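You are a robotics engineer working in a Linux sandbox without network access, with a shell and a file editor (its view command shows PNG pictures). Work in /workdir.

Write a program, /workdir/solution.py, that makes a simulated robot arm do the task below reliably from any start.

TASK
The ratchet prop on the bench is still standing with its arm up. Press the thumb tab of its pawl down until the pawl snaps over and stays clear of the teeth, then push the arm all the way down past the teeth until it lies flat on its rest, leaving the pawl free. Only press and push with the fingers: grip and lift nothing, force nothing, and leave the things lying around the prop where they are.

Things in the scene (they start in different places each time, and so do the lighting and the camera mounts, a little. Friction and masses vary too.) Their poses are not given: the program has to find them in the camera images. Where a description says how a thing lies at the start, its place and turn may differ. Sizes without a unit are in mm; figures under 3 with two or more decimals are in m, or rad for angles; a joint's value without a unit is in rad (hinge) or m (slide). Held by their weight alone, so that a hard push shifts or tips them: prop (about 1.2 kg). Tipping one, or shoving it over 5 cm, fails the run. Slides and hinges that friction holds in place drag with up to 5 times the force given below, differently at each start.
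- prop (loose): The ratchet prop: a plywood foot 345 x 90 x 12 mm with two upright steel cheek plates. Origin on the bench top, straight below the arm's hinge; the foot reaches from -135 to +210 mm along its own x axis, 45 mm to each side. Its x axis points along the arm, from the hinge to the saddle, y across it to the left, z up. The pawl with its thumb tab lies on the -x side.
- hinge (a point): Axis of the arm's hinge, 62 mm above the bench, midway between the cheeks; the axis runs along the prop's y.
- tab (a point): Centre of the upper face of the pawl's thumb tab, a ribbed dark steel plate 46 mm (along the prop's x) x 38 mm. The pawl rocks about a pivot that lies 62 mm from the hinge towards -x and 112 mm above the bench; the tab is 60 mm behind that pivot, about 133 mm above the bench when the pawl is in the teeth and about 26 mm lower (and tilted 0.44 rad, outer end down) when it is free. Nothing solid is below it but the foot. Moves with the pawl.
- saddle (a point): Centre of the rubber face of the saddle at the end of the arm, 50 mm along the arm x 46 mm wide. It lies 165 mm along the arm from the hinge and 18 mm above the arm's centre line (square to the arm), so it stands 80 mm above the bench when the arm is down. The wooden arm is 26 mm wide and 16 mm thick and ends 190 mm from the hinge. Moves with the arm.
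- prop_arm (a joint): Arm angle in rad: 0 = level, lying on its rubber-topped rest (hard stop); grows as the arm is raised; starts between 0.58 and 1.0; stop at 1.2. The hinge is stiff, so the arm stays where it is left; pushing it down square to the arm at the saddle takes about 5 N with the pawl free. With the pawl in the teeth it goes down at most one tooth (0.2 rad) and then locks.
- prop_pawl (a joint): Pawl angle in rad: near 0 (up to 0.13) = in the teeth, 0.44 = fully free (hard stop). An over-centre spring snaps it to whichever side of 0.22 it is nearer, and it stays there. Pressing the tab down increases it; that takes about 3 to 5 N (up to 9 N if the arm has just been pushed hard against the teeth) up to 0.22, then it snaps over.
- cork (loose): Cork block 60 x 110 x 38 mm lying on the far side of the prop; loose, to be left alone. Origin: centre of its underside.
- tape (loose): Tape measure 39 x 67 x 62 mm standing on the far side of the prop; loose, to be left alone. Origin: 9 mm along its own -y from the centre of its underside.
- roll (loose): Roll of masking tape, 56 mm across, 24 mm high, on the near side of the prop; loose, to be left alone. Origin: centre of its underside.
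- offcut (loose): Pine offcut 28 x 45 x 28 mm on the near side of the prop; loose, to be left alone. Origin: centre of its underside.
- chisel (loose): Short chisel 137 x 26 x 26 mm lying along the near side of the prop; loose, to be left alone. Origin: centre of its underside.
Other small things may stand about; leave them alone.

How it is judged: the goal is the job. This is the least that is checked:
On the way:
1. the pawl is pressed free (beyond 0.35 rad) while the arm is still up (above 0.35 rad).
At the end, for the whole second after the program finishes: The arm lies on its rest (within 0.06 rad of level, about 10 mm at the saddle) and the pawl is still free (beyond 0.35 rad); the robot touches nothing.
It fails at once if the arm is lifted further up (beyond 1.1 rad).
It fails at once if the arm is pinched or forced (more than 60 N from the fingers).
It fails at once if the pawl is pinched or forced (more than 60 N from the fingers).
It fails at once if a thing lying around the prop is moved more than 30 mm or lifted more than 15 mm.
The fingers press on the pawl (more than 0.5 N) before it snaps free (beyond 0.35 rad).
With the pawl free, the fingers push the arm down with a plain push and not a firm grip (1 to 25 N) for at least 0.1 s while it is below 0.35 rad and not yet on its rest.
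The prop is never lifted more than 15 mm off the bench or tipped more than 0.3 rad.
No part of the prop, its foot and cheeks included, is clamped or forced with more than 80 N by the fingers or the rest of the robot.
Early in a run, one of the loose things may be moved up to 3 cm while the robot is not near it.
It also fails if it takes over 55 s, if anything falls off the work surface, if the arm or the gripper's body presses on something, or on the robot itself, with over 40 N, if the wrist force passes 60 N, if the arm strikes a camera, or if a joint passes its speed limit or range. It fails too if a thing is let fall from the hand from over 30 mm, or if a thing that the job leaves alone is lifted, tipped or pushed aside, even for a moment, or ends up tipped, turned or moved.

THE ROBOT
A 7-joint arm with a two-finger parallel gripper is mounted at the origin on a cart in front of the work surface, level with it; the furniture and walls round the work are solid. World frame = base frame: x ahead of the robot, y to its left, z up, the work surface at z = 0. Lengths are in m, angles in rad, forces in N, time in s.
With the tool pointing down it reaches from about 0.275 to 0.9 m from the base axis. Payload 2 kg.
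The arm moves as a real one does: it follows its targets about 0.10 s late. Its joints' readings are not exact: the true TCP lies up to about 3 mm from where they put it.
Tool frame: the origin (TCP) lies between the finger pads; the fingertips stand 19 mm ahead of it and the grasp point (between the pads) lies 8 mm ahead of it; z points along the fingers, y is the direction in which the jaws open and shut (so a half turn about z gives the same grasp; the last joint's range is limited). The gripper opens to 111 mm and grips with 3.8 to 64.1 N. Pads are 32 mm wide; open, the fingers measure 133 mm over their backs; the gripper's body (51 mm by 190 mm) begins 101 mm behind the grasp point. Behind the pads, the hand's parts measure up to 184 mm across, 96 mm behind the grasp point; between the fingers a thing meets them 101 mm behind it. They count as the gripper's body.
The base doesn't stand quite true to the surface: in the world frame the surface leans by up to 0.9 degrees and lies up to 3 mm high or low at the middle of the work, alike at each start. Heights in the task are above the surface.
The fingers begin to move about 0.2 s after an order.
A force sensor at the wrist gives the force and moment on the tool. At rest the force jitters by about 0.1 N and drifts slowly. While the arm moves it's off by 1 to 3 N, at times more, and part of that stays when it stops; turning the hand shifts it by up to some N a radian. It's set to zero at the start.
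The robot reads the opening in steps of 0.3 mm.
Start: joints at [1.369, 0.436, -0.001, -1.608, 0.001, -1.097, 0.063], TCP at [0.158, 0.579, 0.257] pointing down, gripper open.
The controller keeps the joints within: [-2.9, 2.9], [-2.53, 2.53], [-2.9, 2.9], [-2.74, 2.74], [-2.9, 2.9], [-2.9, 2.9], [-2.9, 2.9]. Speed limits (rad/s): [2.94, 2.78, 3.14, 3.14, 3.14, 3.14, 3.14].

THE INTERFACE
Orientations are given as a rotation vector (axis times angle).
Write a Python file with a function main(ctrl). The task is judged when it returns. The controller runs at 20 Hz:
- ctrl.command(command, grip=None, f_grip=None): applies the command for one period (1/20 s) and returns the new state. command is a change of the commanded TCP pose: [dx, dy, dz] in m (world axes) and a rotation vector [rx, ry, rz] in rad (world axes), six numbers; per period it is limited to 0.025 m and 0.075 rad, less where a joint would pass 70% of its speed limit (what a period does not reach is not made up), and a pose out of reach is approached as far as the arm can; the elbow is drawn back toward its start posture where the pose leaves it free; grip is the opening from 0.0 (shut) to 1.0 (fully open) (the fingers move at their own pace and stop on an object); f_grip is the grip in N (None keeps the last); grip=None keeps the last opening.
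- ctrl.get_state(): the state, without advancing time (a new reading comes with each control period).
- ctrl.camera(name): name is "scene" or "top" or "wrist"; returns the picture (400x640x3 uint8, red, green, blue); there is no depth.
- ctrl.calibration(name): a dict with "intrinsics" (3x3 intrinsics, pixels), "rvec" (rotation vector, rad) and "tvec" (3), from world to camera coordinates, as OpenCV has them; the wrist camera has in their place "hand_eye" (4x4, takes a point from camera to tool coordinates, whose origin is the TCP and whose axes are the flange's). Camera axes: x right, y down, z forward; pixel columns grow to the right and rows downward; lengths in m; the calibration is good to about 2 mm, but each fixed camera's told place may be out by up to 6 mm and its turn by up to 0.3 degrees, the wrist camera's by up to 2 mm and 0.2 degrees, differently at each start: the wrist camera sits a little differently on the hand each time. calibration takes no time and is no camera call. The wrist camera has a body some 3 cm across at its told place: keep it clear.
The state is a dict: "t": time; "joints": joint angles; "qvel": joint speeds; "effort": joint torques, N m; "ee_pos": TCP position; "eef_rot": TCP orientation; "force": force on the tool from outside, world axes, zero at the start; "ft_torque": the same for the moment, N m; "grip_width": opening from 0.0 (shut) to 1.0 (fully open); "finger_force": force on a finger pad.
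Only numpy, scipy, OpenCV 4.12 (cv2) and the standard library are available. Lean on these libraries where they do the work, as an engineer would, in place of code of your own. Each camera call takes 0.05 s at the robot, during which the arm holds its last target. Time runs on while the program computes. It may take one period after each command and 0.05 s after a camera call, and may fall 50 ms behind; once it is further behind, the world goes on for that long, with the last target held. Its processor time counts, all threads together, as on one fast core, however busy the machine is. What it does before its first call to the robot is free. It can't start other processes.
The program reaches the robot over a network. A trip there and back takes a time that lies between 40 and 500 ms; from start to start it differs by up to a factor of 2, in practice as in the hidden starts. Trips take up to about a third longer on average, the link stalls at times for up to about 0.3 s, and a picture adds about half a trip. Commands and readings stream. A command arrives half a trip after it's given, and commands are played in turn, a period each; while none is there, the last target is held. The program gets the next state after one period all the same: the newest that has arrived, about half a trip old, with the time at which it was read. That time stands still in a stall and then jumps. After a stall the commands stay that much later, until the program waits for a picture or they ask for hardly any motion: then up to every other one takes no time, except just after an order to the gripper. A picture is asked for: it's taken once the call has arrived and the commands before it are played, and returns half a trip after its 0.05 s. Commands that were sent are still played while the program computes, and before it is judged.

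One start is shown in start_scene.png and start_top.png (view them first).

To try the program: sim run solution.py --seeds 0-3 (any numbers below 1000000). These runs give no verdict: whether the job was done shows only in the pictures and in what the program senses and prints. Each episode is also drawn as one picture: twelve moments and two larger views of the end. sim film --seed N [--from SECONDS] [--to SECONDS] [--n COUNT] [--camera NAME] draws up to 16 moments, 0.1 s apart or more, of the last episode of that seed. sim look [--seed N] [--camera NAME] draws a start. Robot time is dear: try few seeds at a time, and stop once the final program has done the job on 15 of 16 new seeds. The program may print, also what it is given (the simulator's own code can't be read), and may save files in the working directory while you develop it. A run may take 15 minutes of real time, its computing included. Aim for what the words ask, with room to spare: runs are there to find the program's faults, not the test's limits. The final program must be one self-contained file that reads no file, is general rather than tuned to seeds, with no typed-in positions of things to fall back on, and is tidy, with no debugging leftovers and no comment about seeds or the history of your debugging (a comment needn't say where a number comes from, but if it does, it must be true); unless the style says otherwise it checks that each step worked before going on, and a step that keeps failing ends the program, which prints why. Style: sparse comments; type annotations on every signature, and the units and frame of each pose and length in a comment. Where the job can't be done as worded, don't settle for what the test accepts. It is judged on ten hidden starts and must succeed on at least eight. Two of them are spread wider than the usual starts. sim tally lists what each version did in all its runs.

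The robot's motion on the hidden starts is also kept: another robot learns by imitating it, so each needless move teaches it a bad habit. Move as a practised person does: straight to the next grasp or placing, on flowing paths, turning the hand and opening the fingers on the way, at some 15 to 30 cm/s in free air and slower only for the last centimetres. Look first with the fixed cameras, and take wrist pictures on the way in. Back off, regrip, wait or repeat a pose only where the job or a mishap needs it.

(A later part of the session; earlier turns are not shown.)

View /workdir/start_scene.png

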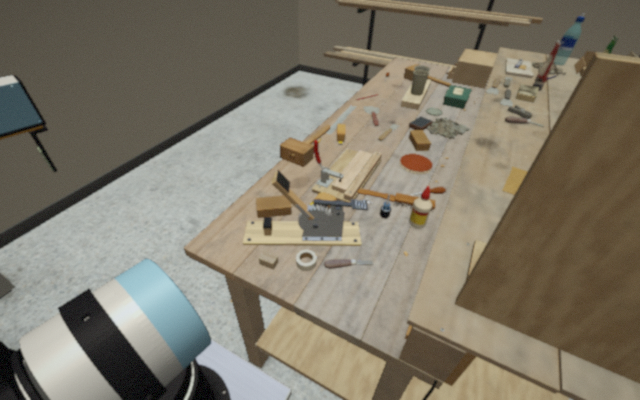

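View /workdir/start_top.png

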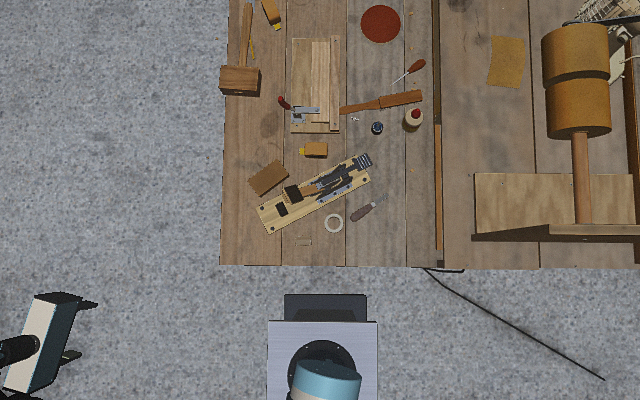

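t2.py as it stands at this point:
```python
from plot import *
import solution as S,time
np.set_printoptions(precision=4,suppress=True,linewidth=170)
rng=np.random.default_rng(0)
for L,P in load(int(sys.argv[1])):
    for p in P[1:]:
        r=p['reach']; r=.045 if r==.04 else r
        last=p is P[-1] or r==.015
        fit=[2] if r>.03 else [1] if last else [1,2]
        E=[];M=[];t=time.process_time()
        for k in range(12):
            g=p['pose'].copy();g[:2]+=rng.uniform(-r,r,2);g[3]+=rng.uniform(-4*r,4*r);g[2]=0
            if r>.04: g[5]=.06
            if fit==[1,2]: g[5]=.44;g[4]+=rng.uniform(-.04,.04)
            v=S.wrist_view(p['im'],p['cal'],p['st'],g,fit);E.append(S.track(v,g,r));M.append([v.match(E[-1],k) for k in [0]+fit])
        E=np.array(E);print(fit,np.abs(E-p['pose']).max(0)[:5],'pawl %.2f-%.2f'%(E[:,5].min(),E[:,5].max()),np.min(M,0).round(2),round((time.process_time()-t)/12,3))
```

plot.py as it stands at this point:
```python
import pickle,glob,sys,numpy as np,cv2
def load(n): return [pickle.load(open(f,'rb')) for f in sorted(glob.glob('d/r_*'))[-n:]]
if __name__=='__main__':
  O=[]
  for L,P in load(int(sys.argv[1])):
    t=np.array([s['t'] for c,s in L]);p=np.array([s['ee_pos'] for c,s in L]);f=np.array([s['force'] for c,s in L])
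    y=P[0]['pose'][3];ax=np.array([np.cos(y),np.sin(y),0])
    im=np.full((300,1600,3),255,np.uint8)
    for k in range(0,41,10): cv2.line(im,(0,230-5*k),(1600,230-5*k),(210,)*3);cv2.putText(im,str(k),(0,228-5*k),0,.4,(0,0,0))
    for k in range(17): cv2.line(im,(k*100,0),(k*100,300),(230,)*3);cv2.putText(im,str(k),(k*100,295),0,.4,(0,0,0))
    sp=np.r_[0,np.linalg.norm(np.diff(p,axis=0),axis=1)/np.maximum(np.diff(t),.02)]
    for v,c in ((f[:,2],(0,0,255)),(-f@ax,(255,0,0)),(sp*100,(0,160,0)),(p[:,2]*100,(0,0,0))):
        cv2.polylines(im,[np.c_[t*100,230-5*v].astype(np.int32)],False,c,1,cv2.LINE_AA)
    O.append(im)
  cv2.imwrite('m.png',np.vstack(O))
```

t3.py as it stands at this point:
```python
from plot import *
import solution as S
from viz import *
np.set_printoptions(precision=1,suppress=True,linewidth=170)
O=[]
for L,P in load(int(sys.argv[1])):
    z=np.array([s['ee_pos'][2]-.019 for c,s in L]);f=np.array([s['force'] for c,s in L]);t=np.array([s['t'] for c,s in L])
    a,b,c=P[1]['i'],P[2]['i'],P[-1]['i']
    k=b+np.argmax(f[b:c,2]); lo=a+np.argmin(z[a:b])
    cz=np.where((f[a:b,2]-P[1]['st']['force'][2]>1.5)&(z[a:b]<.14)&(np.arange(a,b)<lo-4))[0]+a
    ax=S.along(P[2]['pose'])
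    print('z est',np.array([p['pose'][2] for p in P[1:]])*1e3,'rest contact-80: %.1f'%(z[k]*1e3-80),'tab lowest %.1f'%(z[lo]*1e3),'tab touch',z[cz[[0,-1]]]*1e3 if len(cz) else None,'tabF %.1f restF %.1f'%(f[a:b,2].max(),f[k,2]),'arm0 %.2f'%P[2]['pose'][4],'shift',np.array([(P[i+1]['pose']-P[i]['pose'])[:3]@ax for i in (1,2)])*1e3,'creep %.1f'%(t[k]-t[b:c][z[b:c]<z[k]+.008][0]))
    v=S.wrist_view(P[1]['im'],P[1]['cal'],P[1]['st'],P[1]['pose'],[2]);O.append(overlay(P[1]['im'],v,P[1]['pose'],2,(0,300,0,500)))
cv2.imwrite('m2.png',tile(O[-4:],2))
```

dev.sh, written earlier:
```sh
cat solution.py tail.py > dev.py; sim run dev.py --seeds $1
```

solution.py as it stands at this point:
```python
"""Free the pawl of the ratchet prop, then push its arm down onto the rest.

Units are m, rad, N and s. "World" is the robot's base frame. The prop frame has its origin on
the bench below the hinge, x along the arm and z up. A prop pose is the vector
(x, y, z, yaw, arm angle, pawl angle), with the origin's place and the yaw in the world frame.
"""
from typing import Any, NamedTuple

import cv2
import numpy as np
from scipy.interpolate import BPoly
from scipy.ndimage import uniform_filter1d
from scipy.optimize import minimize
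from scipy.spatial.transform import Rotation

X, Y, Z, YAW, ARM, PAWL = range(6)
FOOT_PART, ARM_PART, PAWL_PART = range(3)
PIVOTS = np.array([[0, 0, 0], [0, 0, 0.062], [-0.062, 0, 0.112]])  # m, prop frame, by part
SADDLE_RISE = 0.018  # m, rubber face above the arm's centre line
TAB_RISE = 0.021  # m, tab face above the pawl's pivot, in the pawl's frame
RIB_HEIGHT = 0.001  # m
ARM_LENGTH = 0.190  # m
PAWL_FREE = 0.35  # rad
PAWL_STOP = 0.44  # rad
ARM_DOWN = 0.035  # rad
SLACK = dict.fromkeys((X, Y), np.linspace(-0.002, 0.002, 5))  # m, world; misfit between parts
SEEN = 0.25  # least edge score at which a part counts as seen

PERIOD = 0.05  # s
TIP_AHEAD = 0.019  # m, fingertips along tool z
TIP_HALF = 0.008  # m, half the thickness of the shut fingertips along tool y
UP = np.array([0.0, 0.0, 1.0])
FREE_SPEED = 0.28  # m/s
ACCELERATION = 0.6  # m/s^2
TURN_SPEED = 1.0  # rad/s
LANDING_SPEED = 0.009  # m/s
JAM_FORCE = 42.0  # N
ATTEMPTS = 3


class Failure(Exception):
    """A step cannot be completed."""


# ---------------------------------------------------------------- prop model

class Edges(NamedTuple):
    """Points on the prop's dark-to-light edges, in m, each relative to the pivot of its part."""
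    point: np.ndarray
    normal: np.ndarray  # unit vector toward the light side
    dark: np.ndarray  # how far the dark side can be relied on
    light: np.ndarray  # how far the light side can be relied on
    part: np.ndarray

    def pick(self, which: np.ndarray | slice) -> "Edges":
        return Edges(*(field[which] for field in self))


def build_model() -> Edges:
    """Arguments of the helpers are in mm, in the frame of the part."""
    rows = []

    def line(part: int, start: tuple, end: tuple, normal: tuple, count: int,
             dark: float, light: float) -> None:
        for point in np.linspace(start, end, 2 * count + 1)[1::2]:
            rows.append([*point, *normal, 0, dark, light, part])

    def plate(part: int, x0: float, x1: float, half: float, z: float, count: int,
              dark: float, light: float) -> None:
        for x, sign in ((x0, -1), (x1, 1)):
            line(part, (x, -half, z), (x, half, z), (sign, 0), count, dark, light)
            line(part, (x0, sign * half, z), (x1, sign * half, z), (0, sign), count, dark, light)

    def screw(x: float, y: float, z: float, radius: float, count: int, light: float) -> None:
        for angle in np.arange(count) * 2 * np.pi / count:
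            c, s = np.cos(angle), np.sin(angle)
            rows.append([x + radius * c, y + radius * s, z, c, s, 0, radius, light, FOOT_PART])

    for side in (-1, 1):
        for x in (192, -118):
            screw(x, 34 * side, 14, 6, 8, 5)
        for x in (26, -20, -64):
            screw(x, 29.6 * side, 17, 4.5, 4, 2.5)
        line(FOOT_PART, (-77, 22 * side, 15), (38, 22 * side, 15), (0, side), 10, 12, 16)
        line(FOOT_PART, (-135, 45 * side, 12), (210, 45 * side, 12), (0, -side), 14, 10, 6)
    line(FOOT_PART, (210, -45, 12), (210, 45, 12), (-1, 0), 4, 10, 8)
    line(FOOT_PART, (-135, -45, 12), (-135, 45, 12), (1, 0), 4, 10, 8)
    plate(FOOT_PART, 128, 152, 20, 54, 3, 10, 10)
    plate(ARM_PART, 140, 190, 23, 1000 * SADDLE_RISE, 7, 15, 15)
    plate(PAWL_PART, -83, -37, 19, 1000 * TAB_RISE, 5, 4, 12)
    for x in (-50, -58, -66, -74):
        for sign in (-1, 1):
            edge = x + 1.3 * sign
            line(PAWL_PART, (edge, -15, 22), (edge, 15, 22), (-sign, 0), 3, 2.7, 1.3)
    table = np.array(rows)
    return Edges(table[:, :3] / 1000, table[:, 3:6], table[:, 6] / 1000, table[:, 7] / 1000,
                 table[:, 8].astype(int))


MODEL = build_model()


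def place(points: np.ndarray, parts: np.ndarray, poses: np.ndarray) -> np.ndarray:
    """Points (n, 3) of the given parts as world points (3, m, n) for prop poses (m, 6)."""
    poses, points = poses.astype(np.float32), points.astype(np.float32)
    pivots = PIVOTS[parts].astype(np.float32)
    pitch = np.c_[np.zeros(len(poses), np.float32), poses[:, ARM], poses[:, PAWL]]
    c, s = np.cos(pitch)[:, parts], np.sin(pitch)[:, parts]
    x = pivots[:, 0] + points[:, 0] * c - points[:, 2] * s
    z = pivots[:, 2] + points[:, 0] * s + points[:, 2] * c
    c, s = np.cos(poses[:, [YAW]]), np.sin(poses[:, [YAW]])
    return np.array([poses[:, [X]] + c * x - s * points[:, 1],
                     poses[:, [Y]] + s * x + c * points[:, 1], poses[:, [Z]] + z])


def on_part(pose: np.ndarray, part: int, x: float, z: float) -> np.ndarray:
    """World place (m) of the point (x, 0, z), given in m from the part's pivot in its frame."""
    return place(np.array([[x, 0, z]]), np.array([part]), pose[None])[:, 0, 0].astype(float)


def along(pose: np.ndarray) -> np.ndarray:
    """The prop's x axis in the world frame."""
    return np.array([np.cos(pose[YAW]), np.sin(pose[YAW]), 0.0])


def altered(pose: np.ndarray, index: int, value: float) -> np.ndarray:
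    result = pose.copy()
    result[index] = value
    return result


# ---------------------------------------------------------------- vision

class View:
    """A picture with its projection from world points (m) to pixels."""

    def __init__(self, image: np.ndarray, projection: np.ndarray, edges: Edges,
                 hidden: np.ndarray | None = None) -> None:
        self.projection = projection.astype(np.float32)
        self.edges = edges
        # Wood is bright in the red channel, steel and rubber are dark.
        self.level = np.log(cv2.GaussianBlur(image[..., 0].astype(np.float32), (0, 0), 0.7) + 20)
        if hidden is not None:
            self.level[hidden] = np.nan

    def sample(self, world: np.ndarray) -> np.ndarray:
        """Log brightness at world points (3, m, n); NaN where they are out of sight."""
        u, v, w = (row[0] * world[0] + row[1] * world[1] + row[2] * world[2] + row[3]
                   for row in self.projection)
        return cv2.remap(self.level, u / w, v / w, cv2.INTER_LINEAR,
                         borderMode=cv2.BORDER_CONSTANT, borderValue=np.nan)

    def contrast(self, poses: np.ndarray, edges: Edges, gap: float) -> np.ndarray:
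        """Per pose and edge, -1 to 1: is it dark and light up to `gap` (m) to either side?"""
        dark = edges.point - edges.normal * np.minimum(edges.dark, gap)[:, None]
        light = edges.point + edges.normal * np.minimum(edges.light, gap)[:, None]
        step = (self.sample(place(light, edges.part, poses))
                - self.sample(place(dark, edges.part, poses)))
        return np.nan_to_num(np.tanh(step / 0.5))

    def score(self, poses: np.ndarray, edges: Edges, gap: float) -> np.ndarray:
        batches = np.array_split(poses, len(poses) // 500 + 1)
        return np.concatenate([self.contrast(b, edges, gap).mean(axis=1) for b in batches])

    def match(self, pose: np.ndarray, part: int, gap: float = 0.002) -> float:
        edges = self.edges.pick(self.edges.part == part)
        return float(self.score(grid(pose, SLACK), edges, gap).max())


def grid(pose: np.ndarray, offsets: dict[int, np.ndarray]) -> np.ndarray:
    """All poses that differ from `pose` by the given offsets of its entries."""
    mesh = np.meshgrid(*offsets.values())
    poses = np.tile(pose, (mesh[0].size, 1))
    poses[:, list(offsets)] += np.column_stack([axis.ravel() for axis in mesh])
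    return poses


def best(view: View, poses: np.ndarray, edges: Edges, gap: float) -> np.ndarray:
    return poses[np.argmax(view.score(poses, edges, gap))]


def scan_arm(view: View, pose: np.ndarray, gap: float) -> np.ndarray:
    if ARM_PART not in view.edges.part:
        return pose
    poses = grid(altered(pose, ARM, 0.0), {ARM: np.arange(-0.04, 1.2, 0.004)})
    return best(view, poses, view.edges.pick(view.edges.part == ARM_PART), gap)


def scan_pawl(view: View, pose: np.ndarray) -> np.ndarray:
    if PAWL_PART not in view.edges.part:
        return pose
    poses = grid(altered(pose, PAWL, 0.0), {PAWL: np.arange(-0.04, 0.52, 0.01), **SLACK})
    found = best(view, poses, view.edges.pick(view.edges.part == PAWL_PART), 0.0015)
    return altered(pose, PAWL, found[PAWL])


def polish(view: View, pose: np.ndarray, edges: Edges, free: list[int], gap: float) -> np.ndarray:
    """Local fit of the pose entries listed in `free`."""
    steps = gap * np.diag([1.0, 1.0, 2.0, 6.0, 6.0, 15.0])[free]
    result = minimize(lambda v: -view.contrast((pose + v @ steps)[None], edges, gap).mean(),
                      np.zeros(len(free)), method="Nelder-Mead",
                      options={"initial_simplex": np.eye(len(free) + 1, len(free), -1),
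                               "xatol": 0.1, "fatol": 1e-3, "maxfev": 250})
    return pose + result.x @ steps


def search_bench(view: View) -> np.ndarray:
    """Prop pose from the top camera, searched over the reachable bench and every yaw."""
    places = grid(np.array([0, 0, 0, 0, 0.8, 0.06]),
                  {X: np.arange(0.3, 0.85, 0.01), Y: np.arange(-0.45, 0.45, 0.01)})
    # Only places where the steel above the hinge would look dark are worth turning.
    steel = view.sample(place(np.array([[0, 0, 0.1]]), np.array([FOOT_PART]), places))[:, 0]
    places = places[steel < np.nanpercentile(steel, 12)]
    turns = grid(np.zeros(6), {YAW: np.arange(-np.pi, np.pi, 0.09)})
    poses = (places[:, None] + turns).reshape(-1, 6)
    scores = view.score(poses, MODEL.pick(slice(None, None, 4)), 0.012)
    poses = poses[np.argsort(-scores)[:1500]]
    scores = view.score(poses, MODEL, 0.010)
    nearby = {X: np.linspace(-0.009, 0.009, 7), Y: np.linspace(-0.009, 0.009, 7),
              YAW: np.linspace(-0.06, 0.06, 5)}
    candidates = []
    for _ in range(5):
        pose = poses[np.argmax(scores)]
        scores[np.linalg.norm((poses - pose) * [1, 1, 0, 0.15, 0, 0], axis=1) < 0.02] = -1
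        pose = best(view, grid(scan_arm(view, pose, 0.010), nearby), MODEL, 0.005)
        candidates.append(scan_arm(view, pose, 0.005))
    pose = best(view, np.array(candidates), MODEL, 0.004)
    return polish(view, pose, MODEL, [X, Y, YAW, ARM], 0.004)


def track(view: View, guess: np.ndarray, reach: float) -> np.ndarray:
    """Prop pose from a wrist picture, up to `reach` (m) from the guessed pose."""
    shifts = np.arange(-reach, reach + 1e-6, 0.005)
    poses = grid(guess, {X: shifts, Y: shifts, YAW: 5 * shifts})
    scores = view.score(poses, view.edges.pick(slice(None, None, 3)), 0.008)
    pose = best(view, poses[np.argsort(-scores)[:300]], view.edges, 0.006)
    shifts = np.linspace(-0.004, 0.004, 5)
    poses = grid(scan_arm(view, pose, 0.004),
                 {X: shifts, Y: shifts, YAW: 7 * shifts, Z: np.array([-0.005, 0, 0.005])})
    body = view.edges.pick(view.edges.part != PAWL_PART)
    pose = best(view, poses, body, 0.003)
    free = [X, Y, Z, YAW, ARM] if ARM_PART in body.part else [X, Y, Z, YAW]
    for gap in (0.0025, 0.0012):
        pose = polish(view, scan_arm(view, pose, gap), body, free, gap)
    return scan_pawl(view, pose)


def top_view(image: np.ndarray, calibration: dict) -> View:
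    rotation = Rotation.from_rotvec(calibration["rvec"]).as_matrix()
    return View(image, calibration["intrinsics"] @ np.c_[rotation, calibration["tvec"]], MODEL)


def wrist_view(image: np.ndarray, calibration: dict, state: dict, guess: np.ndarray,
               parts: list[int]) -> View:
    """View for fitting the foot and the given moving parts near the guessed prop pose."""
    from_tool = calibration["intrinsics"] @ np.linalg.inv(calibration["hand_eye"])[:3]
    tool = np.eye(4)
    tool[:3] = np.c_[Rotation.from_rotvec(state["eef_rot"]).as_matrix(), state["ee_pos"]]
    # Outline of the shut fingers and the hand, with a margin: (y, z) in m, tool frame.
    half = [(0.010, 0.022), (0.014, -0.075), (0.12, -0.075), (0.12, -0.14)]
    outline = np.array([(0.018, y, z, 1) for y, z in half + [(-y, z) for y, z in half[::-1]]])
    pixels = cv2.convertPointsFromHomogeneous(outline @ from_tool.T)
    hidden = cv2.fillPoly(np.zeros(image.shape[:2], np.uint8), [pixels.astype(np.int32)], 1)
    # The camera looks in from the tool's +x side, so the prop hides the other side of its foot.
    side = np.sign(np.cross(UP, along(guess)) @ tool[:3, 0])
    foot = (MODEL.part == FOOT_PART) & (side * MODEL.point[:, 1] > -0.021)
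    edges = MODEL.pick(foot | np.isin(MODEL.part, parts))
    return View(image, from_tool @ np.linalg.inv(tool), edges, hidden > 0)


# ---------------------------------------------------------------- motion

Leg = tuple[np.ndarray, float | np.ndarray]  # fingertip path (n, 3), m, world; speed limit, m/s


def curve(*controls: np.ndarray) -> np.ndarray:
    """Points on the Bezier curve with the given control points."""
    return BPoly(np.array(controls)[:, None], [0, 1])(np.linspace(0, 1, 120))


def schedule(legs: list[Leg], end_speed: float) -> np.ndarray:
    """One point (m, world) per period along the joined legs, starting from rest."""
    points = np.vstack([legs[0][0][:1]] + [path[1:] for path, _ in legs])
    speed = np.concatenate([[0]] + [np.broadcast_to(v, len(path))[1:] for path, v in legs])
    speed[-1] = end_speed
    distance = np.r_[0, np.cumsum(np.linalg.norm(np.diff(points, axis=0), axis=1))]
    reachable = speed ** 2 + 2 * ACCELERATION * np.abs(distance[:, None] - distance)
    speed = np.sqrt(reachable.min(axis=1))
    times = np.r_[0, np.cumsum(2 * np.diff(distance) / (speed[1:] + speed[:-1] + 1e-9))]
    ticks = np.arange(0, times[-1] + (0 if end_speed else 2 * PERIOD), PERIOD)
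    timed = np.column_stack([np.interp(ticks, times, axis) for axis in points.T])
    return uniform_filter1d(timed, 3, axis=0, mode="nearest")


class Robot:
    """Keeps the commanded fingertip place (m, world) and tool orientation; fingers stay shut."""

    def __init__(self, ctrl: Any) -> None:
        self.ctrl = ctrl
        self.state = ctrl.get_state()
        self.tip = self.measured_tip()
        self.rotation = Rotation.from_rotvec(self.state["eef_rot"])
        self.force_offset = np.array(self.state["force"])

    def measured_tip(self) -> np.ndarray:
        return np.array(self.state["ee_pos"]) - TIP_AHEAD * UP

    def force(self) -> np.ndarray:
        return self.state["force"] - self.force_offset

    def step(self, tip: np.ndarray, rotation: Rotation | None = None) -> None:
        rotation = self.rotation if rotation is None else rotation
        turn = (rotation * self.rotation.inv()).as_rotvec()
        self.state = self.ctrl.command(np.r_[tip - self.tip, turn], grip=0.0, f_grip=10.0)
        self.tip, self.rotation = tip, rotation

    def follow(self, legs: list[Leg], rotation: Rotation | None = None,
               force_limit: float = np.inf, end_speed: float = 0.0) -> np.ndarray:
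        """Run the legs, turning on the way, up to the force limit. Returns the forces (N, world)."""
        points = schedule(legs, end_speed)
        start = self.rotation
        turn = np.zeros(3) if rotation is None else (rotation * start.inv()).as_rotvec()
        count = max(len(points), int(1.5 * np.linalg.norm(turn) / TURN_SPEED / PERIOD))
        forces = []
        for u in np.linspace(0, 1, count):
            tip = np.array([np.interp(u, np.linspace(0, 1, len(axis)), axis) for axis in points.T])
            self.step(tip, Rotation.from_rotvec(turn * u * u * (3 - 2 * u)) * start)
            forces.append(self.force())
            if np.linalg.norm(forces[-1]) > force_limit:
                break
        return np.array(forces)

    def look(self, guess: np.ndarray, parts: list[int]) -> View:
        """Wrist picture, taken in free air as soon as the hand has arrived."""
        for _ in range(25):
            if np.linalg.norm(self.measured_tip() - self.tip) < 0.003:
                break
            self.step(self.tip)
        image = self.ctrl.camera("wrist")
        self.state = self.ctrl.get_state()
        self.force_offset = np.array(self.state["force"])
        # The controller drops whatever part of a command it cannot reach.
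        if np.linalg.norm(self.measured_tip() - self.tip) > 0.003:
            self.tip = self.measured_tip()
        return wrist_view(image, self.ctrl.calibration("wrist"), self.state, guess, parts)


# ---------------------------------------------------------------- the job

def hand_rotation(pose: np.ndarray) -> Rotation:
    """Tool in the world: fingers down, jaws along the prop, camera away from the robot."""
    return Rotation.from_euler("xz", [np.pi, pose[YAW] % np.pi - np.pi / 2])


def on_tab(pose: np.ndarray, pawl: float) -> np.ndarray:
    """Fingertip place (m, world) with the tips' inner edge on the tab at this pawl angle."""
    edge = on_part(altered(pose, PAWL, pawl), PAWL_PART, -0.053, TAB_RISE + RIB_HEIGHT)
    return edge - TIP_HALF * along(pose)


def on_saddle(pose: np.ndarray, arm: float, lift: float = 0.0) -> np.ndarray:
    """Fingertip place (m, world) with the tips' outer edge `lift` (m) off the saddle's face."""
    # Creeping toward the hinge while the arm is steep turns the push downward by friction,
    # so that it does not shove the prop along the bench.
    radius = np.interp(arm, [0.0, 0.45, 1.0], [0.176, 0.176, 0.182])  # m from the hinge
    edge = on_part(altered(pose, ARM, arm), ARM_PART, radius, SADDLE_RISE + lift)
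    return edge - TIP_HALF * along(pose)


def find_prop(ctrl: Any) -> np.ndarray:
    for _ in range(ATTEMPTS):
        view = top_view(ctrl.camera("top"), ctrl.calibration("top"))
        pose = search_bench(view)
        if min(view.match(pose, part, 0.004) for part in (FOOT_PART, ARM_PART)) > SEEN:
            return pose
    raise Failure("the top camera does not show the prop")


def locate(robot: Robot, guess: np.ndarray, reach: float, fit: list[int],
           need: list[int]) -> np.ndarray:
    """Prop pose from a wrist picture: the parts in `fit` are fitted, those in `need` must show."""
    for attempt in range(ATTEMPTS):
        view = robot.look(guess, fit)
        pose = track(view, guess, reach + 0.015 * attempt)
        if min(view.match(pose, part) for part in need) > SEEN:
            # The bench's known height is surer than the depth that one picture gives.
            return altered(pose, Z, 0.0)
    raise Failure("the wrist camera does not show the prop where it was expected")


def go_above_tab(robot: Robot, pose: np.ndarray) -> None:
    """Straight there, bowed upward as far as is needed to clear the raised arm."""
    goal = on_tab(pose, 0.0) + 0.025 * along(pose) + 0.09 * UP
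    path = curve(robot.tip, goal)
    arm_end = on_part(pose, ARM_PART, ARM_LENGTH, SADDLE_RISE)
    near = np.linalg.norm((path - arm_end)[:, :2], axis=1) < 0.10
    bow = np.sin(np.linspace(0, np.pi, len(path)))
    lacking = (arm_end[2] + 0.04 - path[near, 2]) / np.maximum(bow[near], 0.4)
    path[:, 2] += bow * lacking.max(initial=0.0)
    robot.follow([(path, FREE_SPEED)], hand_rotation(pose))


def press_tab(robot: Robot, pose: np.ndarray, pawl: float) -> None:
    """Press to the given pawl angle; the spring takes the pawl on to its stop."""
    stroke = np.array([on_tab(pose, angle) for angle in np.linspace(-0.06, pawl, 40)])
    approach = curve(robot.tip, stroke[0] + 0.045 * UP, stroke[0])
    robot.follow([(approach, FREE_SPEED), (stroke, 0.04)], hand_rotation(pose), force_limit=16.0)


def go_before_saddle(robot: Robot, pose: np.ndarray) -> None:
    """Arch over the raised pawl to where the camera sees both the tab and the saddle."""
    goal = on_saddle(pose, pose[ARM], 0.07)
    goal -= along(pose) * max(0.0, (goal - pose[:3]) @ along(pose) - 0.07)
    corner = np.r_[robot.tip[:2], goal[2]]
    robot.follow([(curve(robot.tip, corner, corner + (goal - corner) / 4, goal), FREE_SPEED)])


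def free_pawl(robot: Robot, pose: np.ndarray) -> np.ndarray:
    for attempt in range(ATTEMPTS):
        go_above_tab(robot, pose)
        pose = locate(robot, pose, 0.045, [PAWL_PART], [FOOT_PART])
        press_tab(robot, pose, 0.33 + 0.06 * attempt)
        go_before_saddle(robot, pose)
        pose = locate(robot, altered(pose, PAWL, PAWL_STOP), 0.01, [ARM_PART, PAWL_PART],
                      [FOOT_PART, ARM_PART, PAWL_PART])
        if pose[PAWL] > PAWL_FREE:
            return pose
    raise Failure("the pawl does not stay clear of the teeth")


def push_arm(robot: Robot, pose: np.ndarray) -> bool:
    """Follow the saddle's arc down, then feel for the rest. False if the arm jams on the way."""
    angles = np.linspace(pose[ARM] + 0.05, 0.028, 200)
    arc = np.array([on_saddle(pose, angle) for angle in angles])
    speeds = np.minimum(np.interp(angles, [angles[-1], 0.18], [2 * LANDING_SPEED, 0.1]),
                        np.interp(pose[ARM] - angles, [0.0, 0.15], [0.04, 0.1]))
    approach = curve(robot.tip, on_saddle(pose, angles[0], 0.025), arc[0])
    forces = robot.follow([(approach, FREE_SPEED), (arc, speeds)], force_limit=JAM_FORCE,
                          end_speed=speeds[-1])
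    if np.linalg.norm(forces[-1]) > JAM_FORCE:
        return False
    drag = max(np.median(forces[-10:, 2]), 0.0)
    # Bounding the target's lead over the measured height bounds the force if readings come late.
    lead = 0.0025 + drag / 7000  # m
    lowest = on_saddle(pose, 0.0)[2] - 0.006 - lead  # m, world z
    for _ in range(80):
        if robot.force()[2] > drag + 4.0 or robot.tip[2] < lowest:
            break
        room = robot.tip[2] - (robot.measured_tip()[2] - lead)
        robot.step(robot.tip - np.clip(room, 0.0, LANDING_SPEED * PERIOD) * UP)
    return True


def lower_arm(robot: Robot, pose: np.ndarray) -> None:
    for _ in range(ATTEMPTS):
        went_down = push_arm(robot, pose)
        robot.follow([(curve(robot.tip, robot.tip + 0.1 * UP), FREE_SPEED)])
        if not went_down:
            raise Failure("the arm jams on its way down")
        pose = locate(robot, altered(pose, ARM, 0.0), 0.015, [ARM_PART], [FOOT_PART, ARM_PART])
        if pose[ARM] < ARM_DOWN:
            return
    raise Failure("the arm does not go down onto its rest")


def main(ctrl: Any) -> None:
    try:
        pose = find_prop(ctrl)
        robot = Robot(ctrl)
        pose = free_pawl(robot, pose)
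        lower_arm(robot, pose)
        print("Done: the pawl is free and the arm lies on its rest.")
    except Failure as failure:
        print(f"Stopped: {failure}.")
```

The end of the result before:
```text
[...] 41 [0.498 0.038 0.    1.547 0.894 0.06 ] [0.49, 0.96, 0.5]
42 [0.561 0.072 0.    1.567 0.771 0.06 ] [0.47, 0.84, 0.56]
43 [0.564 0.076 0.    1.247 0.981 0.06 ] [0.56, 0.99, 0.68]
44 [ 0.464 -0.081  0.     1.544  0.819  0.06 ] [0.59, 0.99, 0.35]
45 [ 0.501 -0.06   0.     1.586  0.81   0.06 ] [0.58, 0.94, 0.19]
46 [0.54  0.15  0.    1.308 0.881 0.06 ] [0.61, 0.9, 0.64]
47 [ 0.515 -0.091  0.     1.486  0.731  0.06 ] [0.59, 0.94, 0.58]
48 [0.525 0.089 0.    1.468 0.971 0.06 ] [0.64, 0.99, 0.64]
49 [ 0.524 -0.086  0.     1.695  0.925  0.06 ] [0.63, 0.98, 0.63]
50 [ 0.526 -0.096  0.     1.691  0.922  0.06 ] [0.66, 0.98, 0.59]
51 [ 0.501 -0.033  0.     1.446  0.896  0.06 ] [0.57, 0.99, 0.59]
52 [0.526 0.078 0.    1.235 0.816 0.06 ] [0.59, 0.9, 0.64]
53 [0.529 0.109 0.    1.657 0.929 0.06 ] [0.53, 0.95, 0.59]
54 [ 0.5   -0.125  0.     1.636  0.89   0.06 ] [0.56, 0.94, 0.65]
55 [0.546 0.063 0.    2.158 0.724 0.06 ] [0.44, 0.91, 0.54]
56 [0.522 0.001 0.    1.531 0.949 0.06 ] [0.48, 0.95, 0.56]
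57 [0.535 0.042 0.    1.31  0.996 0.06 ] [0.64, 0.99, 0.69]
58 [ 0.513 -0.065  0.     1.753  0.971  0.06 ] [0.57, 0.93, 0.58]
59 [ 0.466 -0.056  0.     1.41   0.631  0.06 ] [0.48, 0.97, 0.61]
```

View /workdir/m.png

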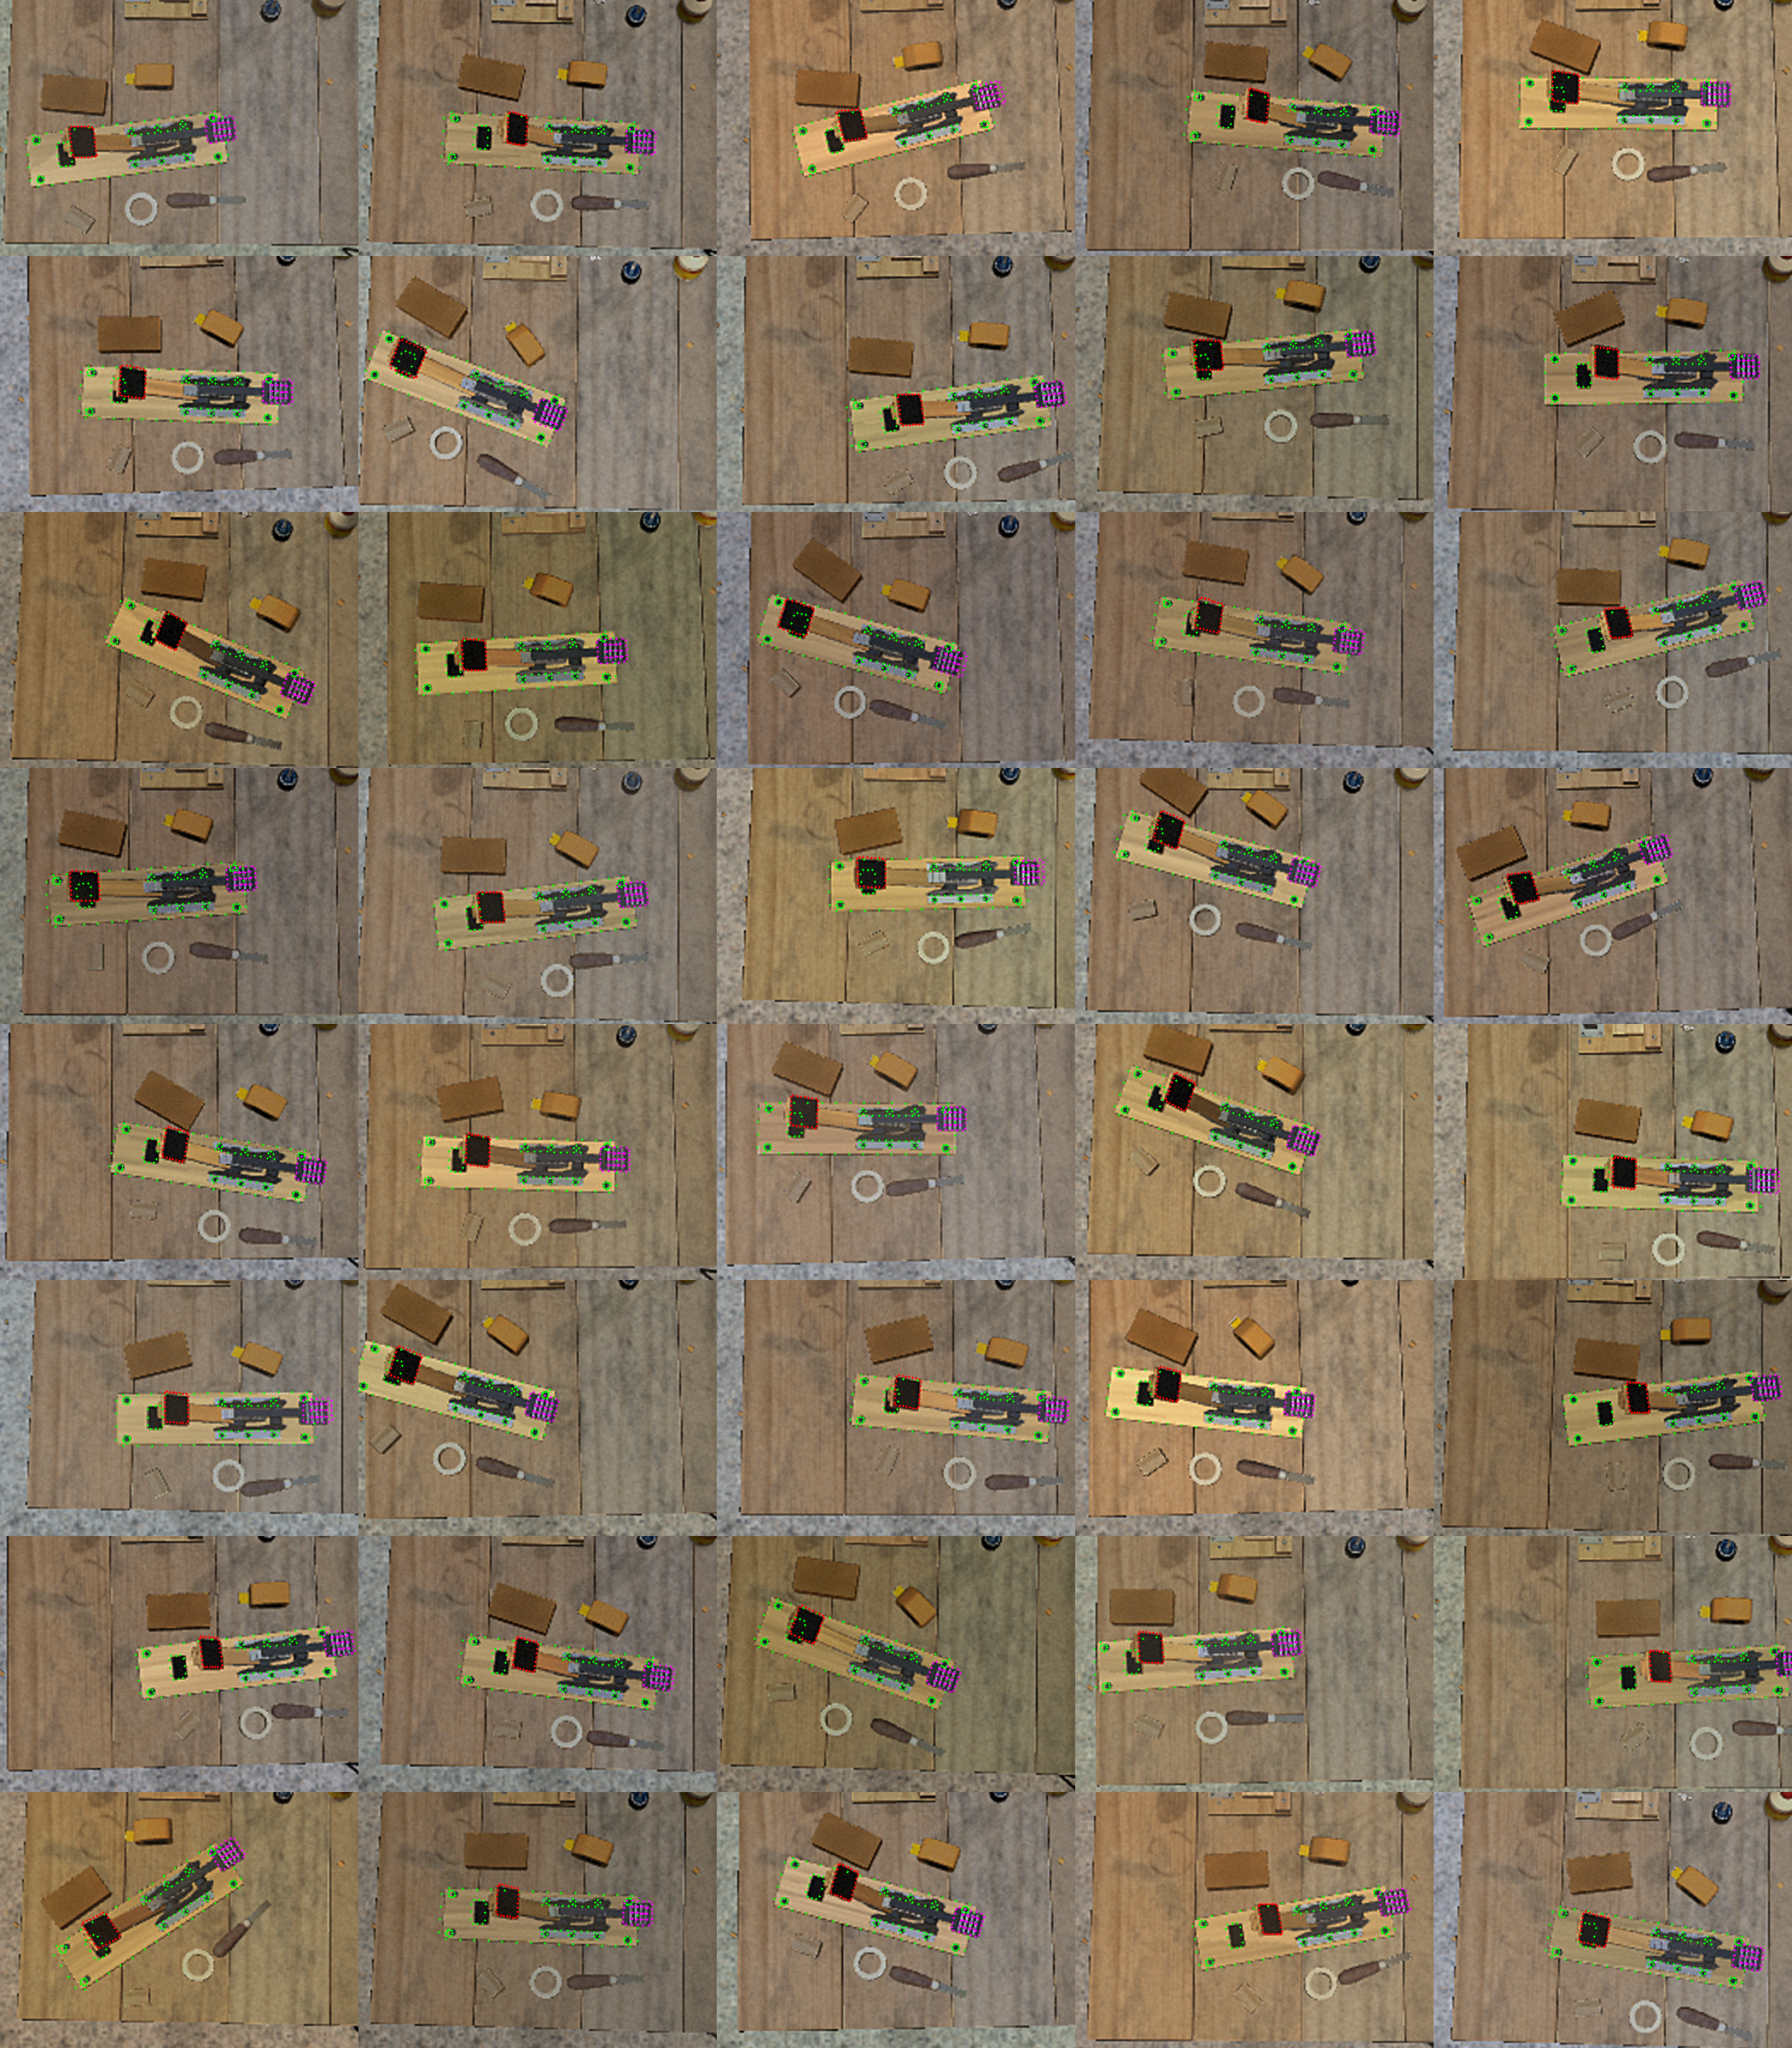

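```bash
cd /workdir; python3 - <<'E'
s=open('solution.py').read()
def rep(a,b):
    global s
    assert s.count(a)==1,a
    s=s.replace(a,b)
rep('''    scores = view.score(poses, view.edges.pick(slice(None, None, 3)), 0.008)
    pose = best(view, poses[np.argsort(-scores)[:300]], view.edges, 0.006)
''','''    base = view.edges.pick(view.edges.part != ARM_PART)
    scores = view.score(poses, base.pick(slice(None, None, 3)), 0.008)
    pose = best(view, poses[np.argsort(-scores)[:400]], base, 0.005)
''')
rep("ARM_DOWN = 0.035","ARM_DOWN = 0.06")
i=s.index("def push_arm");j=s.index("def main")
s=s[:i]+'''def withdraw(robot: Robot) -> None:
    robot.follow([(curve(robot.tip, robot.tip + 0.1 * UP), FREE_SPEED)])


def push_arm(robot: Robot, pose: np.ndarray) -> float:
    """Follow the saddle's arc to just above the rest. Returns the hinge's drag (N) there."""
    angles = np.linspace(pose[ARM] + 0.05, 0.028, 200)
    arc = np.array([on_saddle(pose, angle) for angle in angles])
    speeds = np.minimum(np.interp(angles, [angles[-1], 0.18], [2 * LANDING_SPEED, 0.1]),
                        np.interp(pose[ARM] - angles, [0.0, 0.15], [0.04, 0.1]))
    approach = curve(robot.tip, on_saddle(pose, angles[0], 0.025), arc[0])
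    forces = robot.follow([(approach, FREE_SPEED), (arc, speeds)], force_limit=JAM_FORCE,
                          end_speed=speeds[-1])
    if np.linalg.norm(forces[-1]) > JAM_FORCE:
        withdraw(robot)
        raise Failure("the arm jams on its way down")
    return max(float(np.median(forces[-10:, 2])), 0.0)


def land_arm(robot: Robot, pose: np.ndarray, drag: float) -> bool:
    """Creep down until the force rises above the drag. True if that is at the rest's height."""
    level = on_saddle(pose, 0.0)[2]  # m, world z
    # Bounding the target's lead over the measured height bounds the force if readings come late.
    lead = 0.0025 + drag / 7000  # m
    for _ in range(80):
        height = robot.measured_tip()[2]
        if robot.force()[2] > drag + 4.0:
            return bool(height < level + 0.006)
        if height < level - 0.007:
            break
        room = robot.tip[2] - (height - lead)
        robot.step(robot.tip - np.clip(room, 0.0, LANDING_SPEED * PERIOD) * UP)
    return False


def lower_arm(robot: Robot, pose: np.ndarray) -> None:
    for _ in range(ATTEMPTS):
        landed = land_arm(robot, pose, push_arm(robot, pose))
        withdraw(robot)
        pose = locate(robot, altered(pose, ARM, 0.0), 0.015, [ARM_PART], [FOOT_PART, ARM_PART])
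        if landed and pose[ARM] < ARM_DOWN:
            return
    raise Failure("the arm does not go down onto its rest")


'''+s[j:]
open('solution.py','w').write(s)
E
sed -i 's/range(12)/range(25)/' t2.py; python3 t2.py 9; awk 'length>100' solution.py; sh dev.sh 200-203; python3 plot.py 4; python3 t3.py 4
```

View /workdir/m.png

```text
[2] [0.0002 0.0008 0.002  0.001  0.    ] pawl 0.04-0.10 [0.64 0.74] 0.113
[1, 2] [0.0002 0.0002 0.0012 0.0009 0.0035] pawl 0.45-0.47 [0.74 0.98 0.74] 0.1
[1] [0.0003 0.0003 0.0005 0.0019 0.0198] pawl 0.52-0.52 [0.55 0.76] 0.11
[2] [0.0002 0.0007 0.0014 0.0025 0.    ] pawl -0.02-0.04 [0.66 0.76] 0.109
[1, 2] [0.0001 0.0002 0.0008 0.0012 0.0037] pawl 0.44-0.44 [0.77 0.99 0.74] 0.114
[1] [0.0001 0.0003 0.0011 0.0009 0.0214] pawl 0.57-0.57 [0.57 0.77] 0.112
[2] [0.0002 0.0007 0.0006 0.0015 0.    ] pawl 0.06-0.12 [0.55 0.68] 0.118
[1, 2] [0.0009 0.0009 0.0044 0.0636 0.0084] pawl 0.45-0.47 [0.19 0.49 0.35] 0.124
[1] [0.0001 0.0001 0.0003 0.0022 0.0135] pawl 0.52-0.52 [0.45 0.72] 0.125
[2] [0.0002 0.0006 0.0015 0.0015 0.    ] pawl -0.04-0.01 [0.63 0.77] 0.111
[1, 2] [0.0001 0.0003 0.0006 0.0005 0.0051] pawl 0.44-0.46 [0.71 0.96 0.69] 0.113
[1] [0.0003 0.0002 0.0013 0.0011 0.0189] pawl 0.46-0.46 [0.52 0.72] 0.112
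[2] [0.0001 0.0006 0.0018 0.0021 0.    ] pawl -0.01-0.01 [0.62 0.83] 0.113
[1, 2] [0.0048 0.001  0.0023 0.0514 0.004 ] pawl 0.44-0.46 [0.34 0.41 0.69] 0.112
[1] [0.0002 0.0011 0.0021 0.0042 0.0377] pawl 0.45-0.45 [0.56 0.76] 0.11
[2] [0.0005 0.0002 0.0049 0.001  0.    ] pawl 0.02-0.07 [0.52 0.72] 0.112
[1, 2] [0.0001 0.0001 0.0004 0.0006 0.006 ] pawl 0.45-0.46 [0.68 0.97 0.7 ] 0.109
[1] [0.0001 0.0002 0.0009 0.0019 0.0242] pawl 0.45-0.45 [0.52 0.73] 0.106
[2] [0.0002 0.0006 0.0009 0.0014 0.    ] pawl -0.04-0.02 [0.59 0.76] 0.109
[1, 2] [0.0002 0.0007 0.0009 0.0007 0.0066] pawl 0.45-0.47 [0.66 0.99 0.72] 0.103
[1] [0.0003 0.0006 0.0015 0.0014 0.0294] pawl 0.47-0.47 [0.51 0.75] 0.109
[2] [0.0004 0.0004 0.0075 0.0011 0.    ] pawl 0.07-0.10 [0.51 0.87] 0.105
[1, 2] [0.0001 0.0001 0.0005 0.0009 0.004 ] pawl 0.07-0.08 [0.74 0.97 0.8 ] 0.102
[2] [0.0003 0.0007 0.0036 0.0029 0.    ] pawl 0.08-0.09 [0.63 0.81] 0.109
[1, 2] [0.0002 0.0001 0.0004 0.001  0.003 ] pawl 0.44-0.46 [0.74 0.97 0.72] 0.094
[1] [0.0002 0.0001 0.0004 0.0017 0.0222] pawl 0.45-0.45 [0.56 0.78] 0.074
[1] [0.0005 0.0004 0.0015 0.0026 0.0219] pawl 0.45-0.45 [0.55 0.77] 0.073
[2] [0.0005 0.0006 0.0016 0.0006 0.    ] pawl 0.07-0.11 [0.73 0.46] 0.081
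[1, 2] [0.0003 0.0011 0.0021 0.0012 0.006 ] pawl -0.03--0.01 [0.69 0.97 0.84] 0.062
[2] [0.0001 0.0004 0.001  0.0011 0.    ] pawl -0.03-0.01 [0.61 0.83] 0.076
[1, 2] [0.0002 0.0003 0.0009 0.0005 0.0018] pawl 0.45-0.45 [0.69 0.97 0.74] 0.064
[1] [0.0003 0.0008 0.0014 0.0011 0.0036] pawl 0.46-0.46 [0.68 0.71] 0.07
[1] [0.0001 0.0002 0.0004 0.0009 0.0231] pawl 0.46-0.46 [0.53 0.73] 0.087
        """Run the legs, turning on the way, up to the force limit. Returns the forces (N, world)."""
seed 200: ran (13.31 s, 0.12 s of it while the program computed)
  peaks (forces smoothed over 0.04 s; joint_speed as a share of its limit): {'wrist_N': 26.22, 'joint_speed': 0.21}
  printed:
      top          [ 0.5099 -0.0105  0.      2.0783  0.8962  0.06  ] [0.63, 0.99, 0.57]
      wrist t=3.77 [ 0.5116 -0.0003 -0.003   2.0767  0.8962  0.09  ] [0.57, 0.78]
      wrist t=6.88 [ 0.5092 -0.0018 -0.002   2.0794  0.9067  0.46  ] [0.73, 0.98, 0.68]
      wrist t=11.87 [ 0.508  -0.0043 -0.0039  2.0748  0.001   0.46  ] [0.54, 0.73]
    Done: the pawl is free and the arm lies on its rest.
seed 201: ran (13.57 s, 0.11 s of it while the program computed)
  peaks (forces smoothed over 0.04 s; joint_speed as a share of its limit): {'wrist_N': 18.07, 'joint_speed': 0.24}
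  printed:
      top          [0.4877 0.053  0.     1.1642 0.8481 0.06  ] [0.58, 0.91, 0.63]
      wrist t=3.27 [ 0.4878  0.052  -0.0027  1.1566  0.8481  0.03  ] [0.6, 0.81]
      wrist t=6.71 [ 0.4854  0.0509 -0.0028  1.1558  0.822   0.46  ] [0.71, 0.97, 0.71]
      wrist t=12.06 [ 0.4831  0.0499 -0.003   1.15    0.0025  0.46  ] [0.55, 0.74]
    Done: the pawl is free and the arm lies on its rest.
seed 202: ran (13.13 s, 0.24 s of it while the program computed)
  peaks (forces smoothed over 0.04 s; joint_speed as a share of its limit): {'wrist_N': 25.52, 'joint_speed': 0.21}
  printed:
      top          [0.5347 0.0323 0.     1.8552 0.7335 0.06  ] [0.48, 0.91, 0.61]
      wrist t=3.58 [ 0.5286  0.038  -0.0023  1.8513  0.7335  0.09  ] [0.51, 0.68]
      wrist t=6.83 [ 0.5262  0.0357 -0.0035  1.8506  0.7139  0.45  ] [0.64, 0.98, 0.66]
      wrist t=11.67 [ 0.5251  0.034  -0.0039  1.8501 -0.0033  0.45  ] [0.48, 0.73]
    Done: the pawl is free and the arm lies on its rest.
seed 203: ran (14.17 s, 0.11 s of it while the program computed)
  peaks (forces smoothed over 0.04 s; joint_speed as a share of its limit): {'wrist_N': 19.59, 'joint_speed': 0.24}
  printed:
      top          [ 0.5185 -0.0703  0.      1.3736  0.8335  0.06  ] [0.54, 0.99, 0.59]
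      wrist t=4.06 [ 0.5196 -0.077  -0.0022  1.363   0.8335  0.07  ] [0.59, 0.71]
      wrist t=7.43 [ 0.5178 -0.0771 -0.0035  1.3633  0.8308  0.47  ] [0.63, 0.93, 0.68]
      wrist t=12.71 [ 0.5155 -0.0787 -0.0048  1.3627 -0.0025  0.47  ] [0.49, 0.7]
    Done: the pawl is free and the arm lies on its rest.
seed 200 drawn, picture: /workdir/pics/film_15_200.png
seed 201 drawn, picture: /workdir/pics/film_15_201.png
seed 202 drawn, picture: /workdir/pics/film_15_202.png
seed 203 drawn, picture: /workdir/pics/film_15_203.png
4 run
z est [-2.7 -2.8 -3. ] rest contact-80: -0.3 tab lowest 115.7 tab touch [127.2 122.9] tabF 2.8 restF 17.7 arm0 0.82 shift [-2.  -1.8] creep 1.4
z est [-2.3 -3.5 -3.9] rest contact-80: -1.0 tab lowest 115.7 tab touch [125.4 125.4] tabF 2.0 restF 25.3 arm0 0.71 shift [-1.6 -1.3] creep 1.1
z est [-3.  -2.  -3.9] rest contact-80: -1.5 tab lowest 115.7 tab touch [122.9 122.9] tabF 1.3 restF 25.8 arm0 0.91 shift [-0.2 -1.6] creep 0.9
z est [-2.2 -3.5 -4.8] rest contact-80: -0.8 tab lowest 115.5 tab touch [128.  126.3] tabF 3.3 restF 18.5 arm0 0.83 shift [-0.5 -2. ] creep 1.3
```

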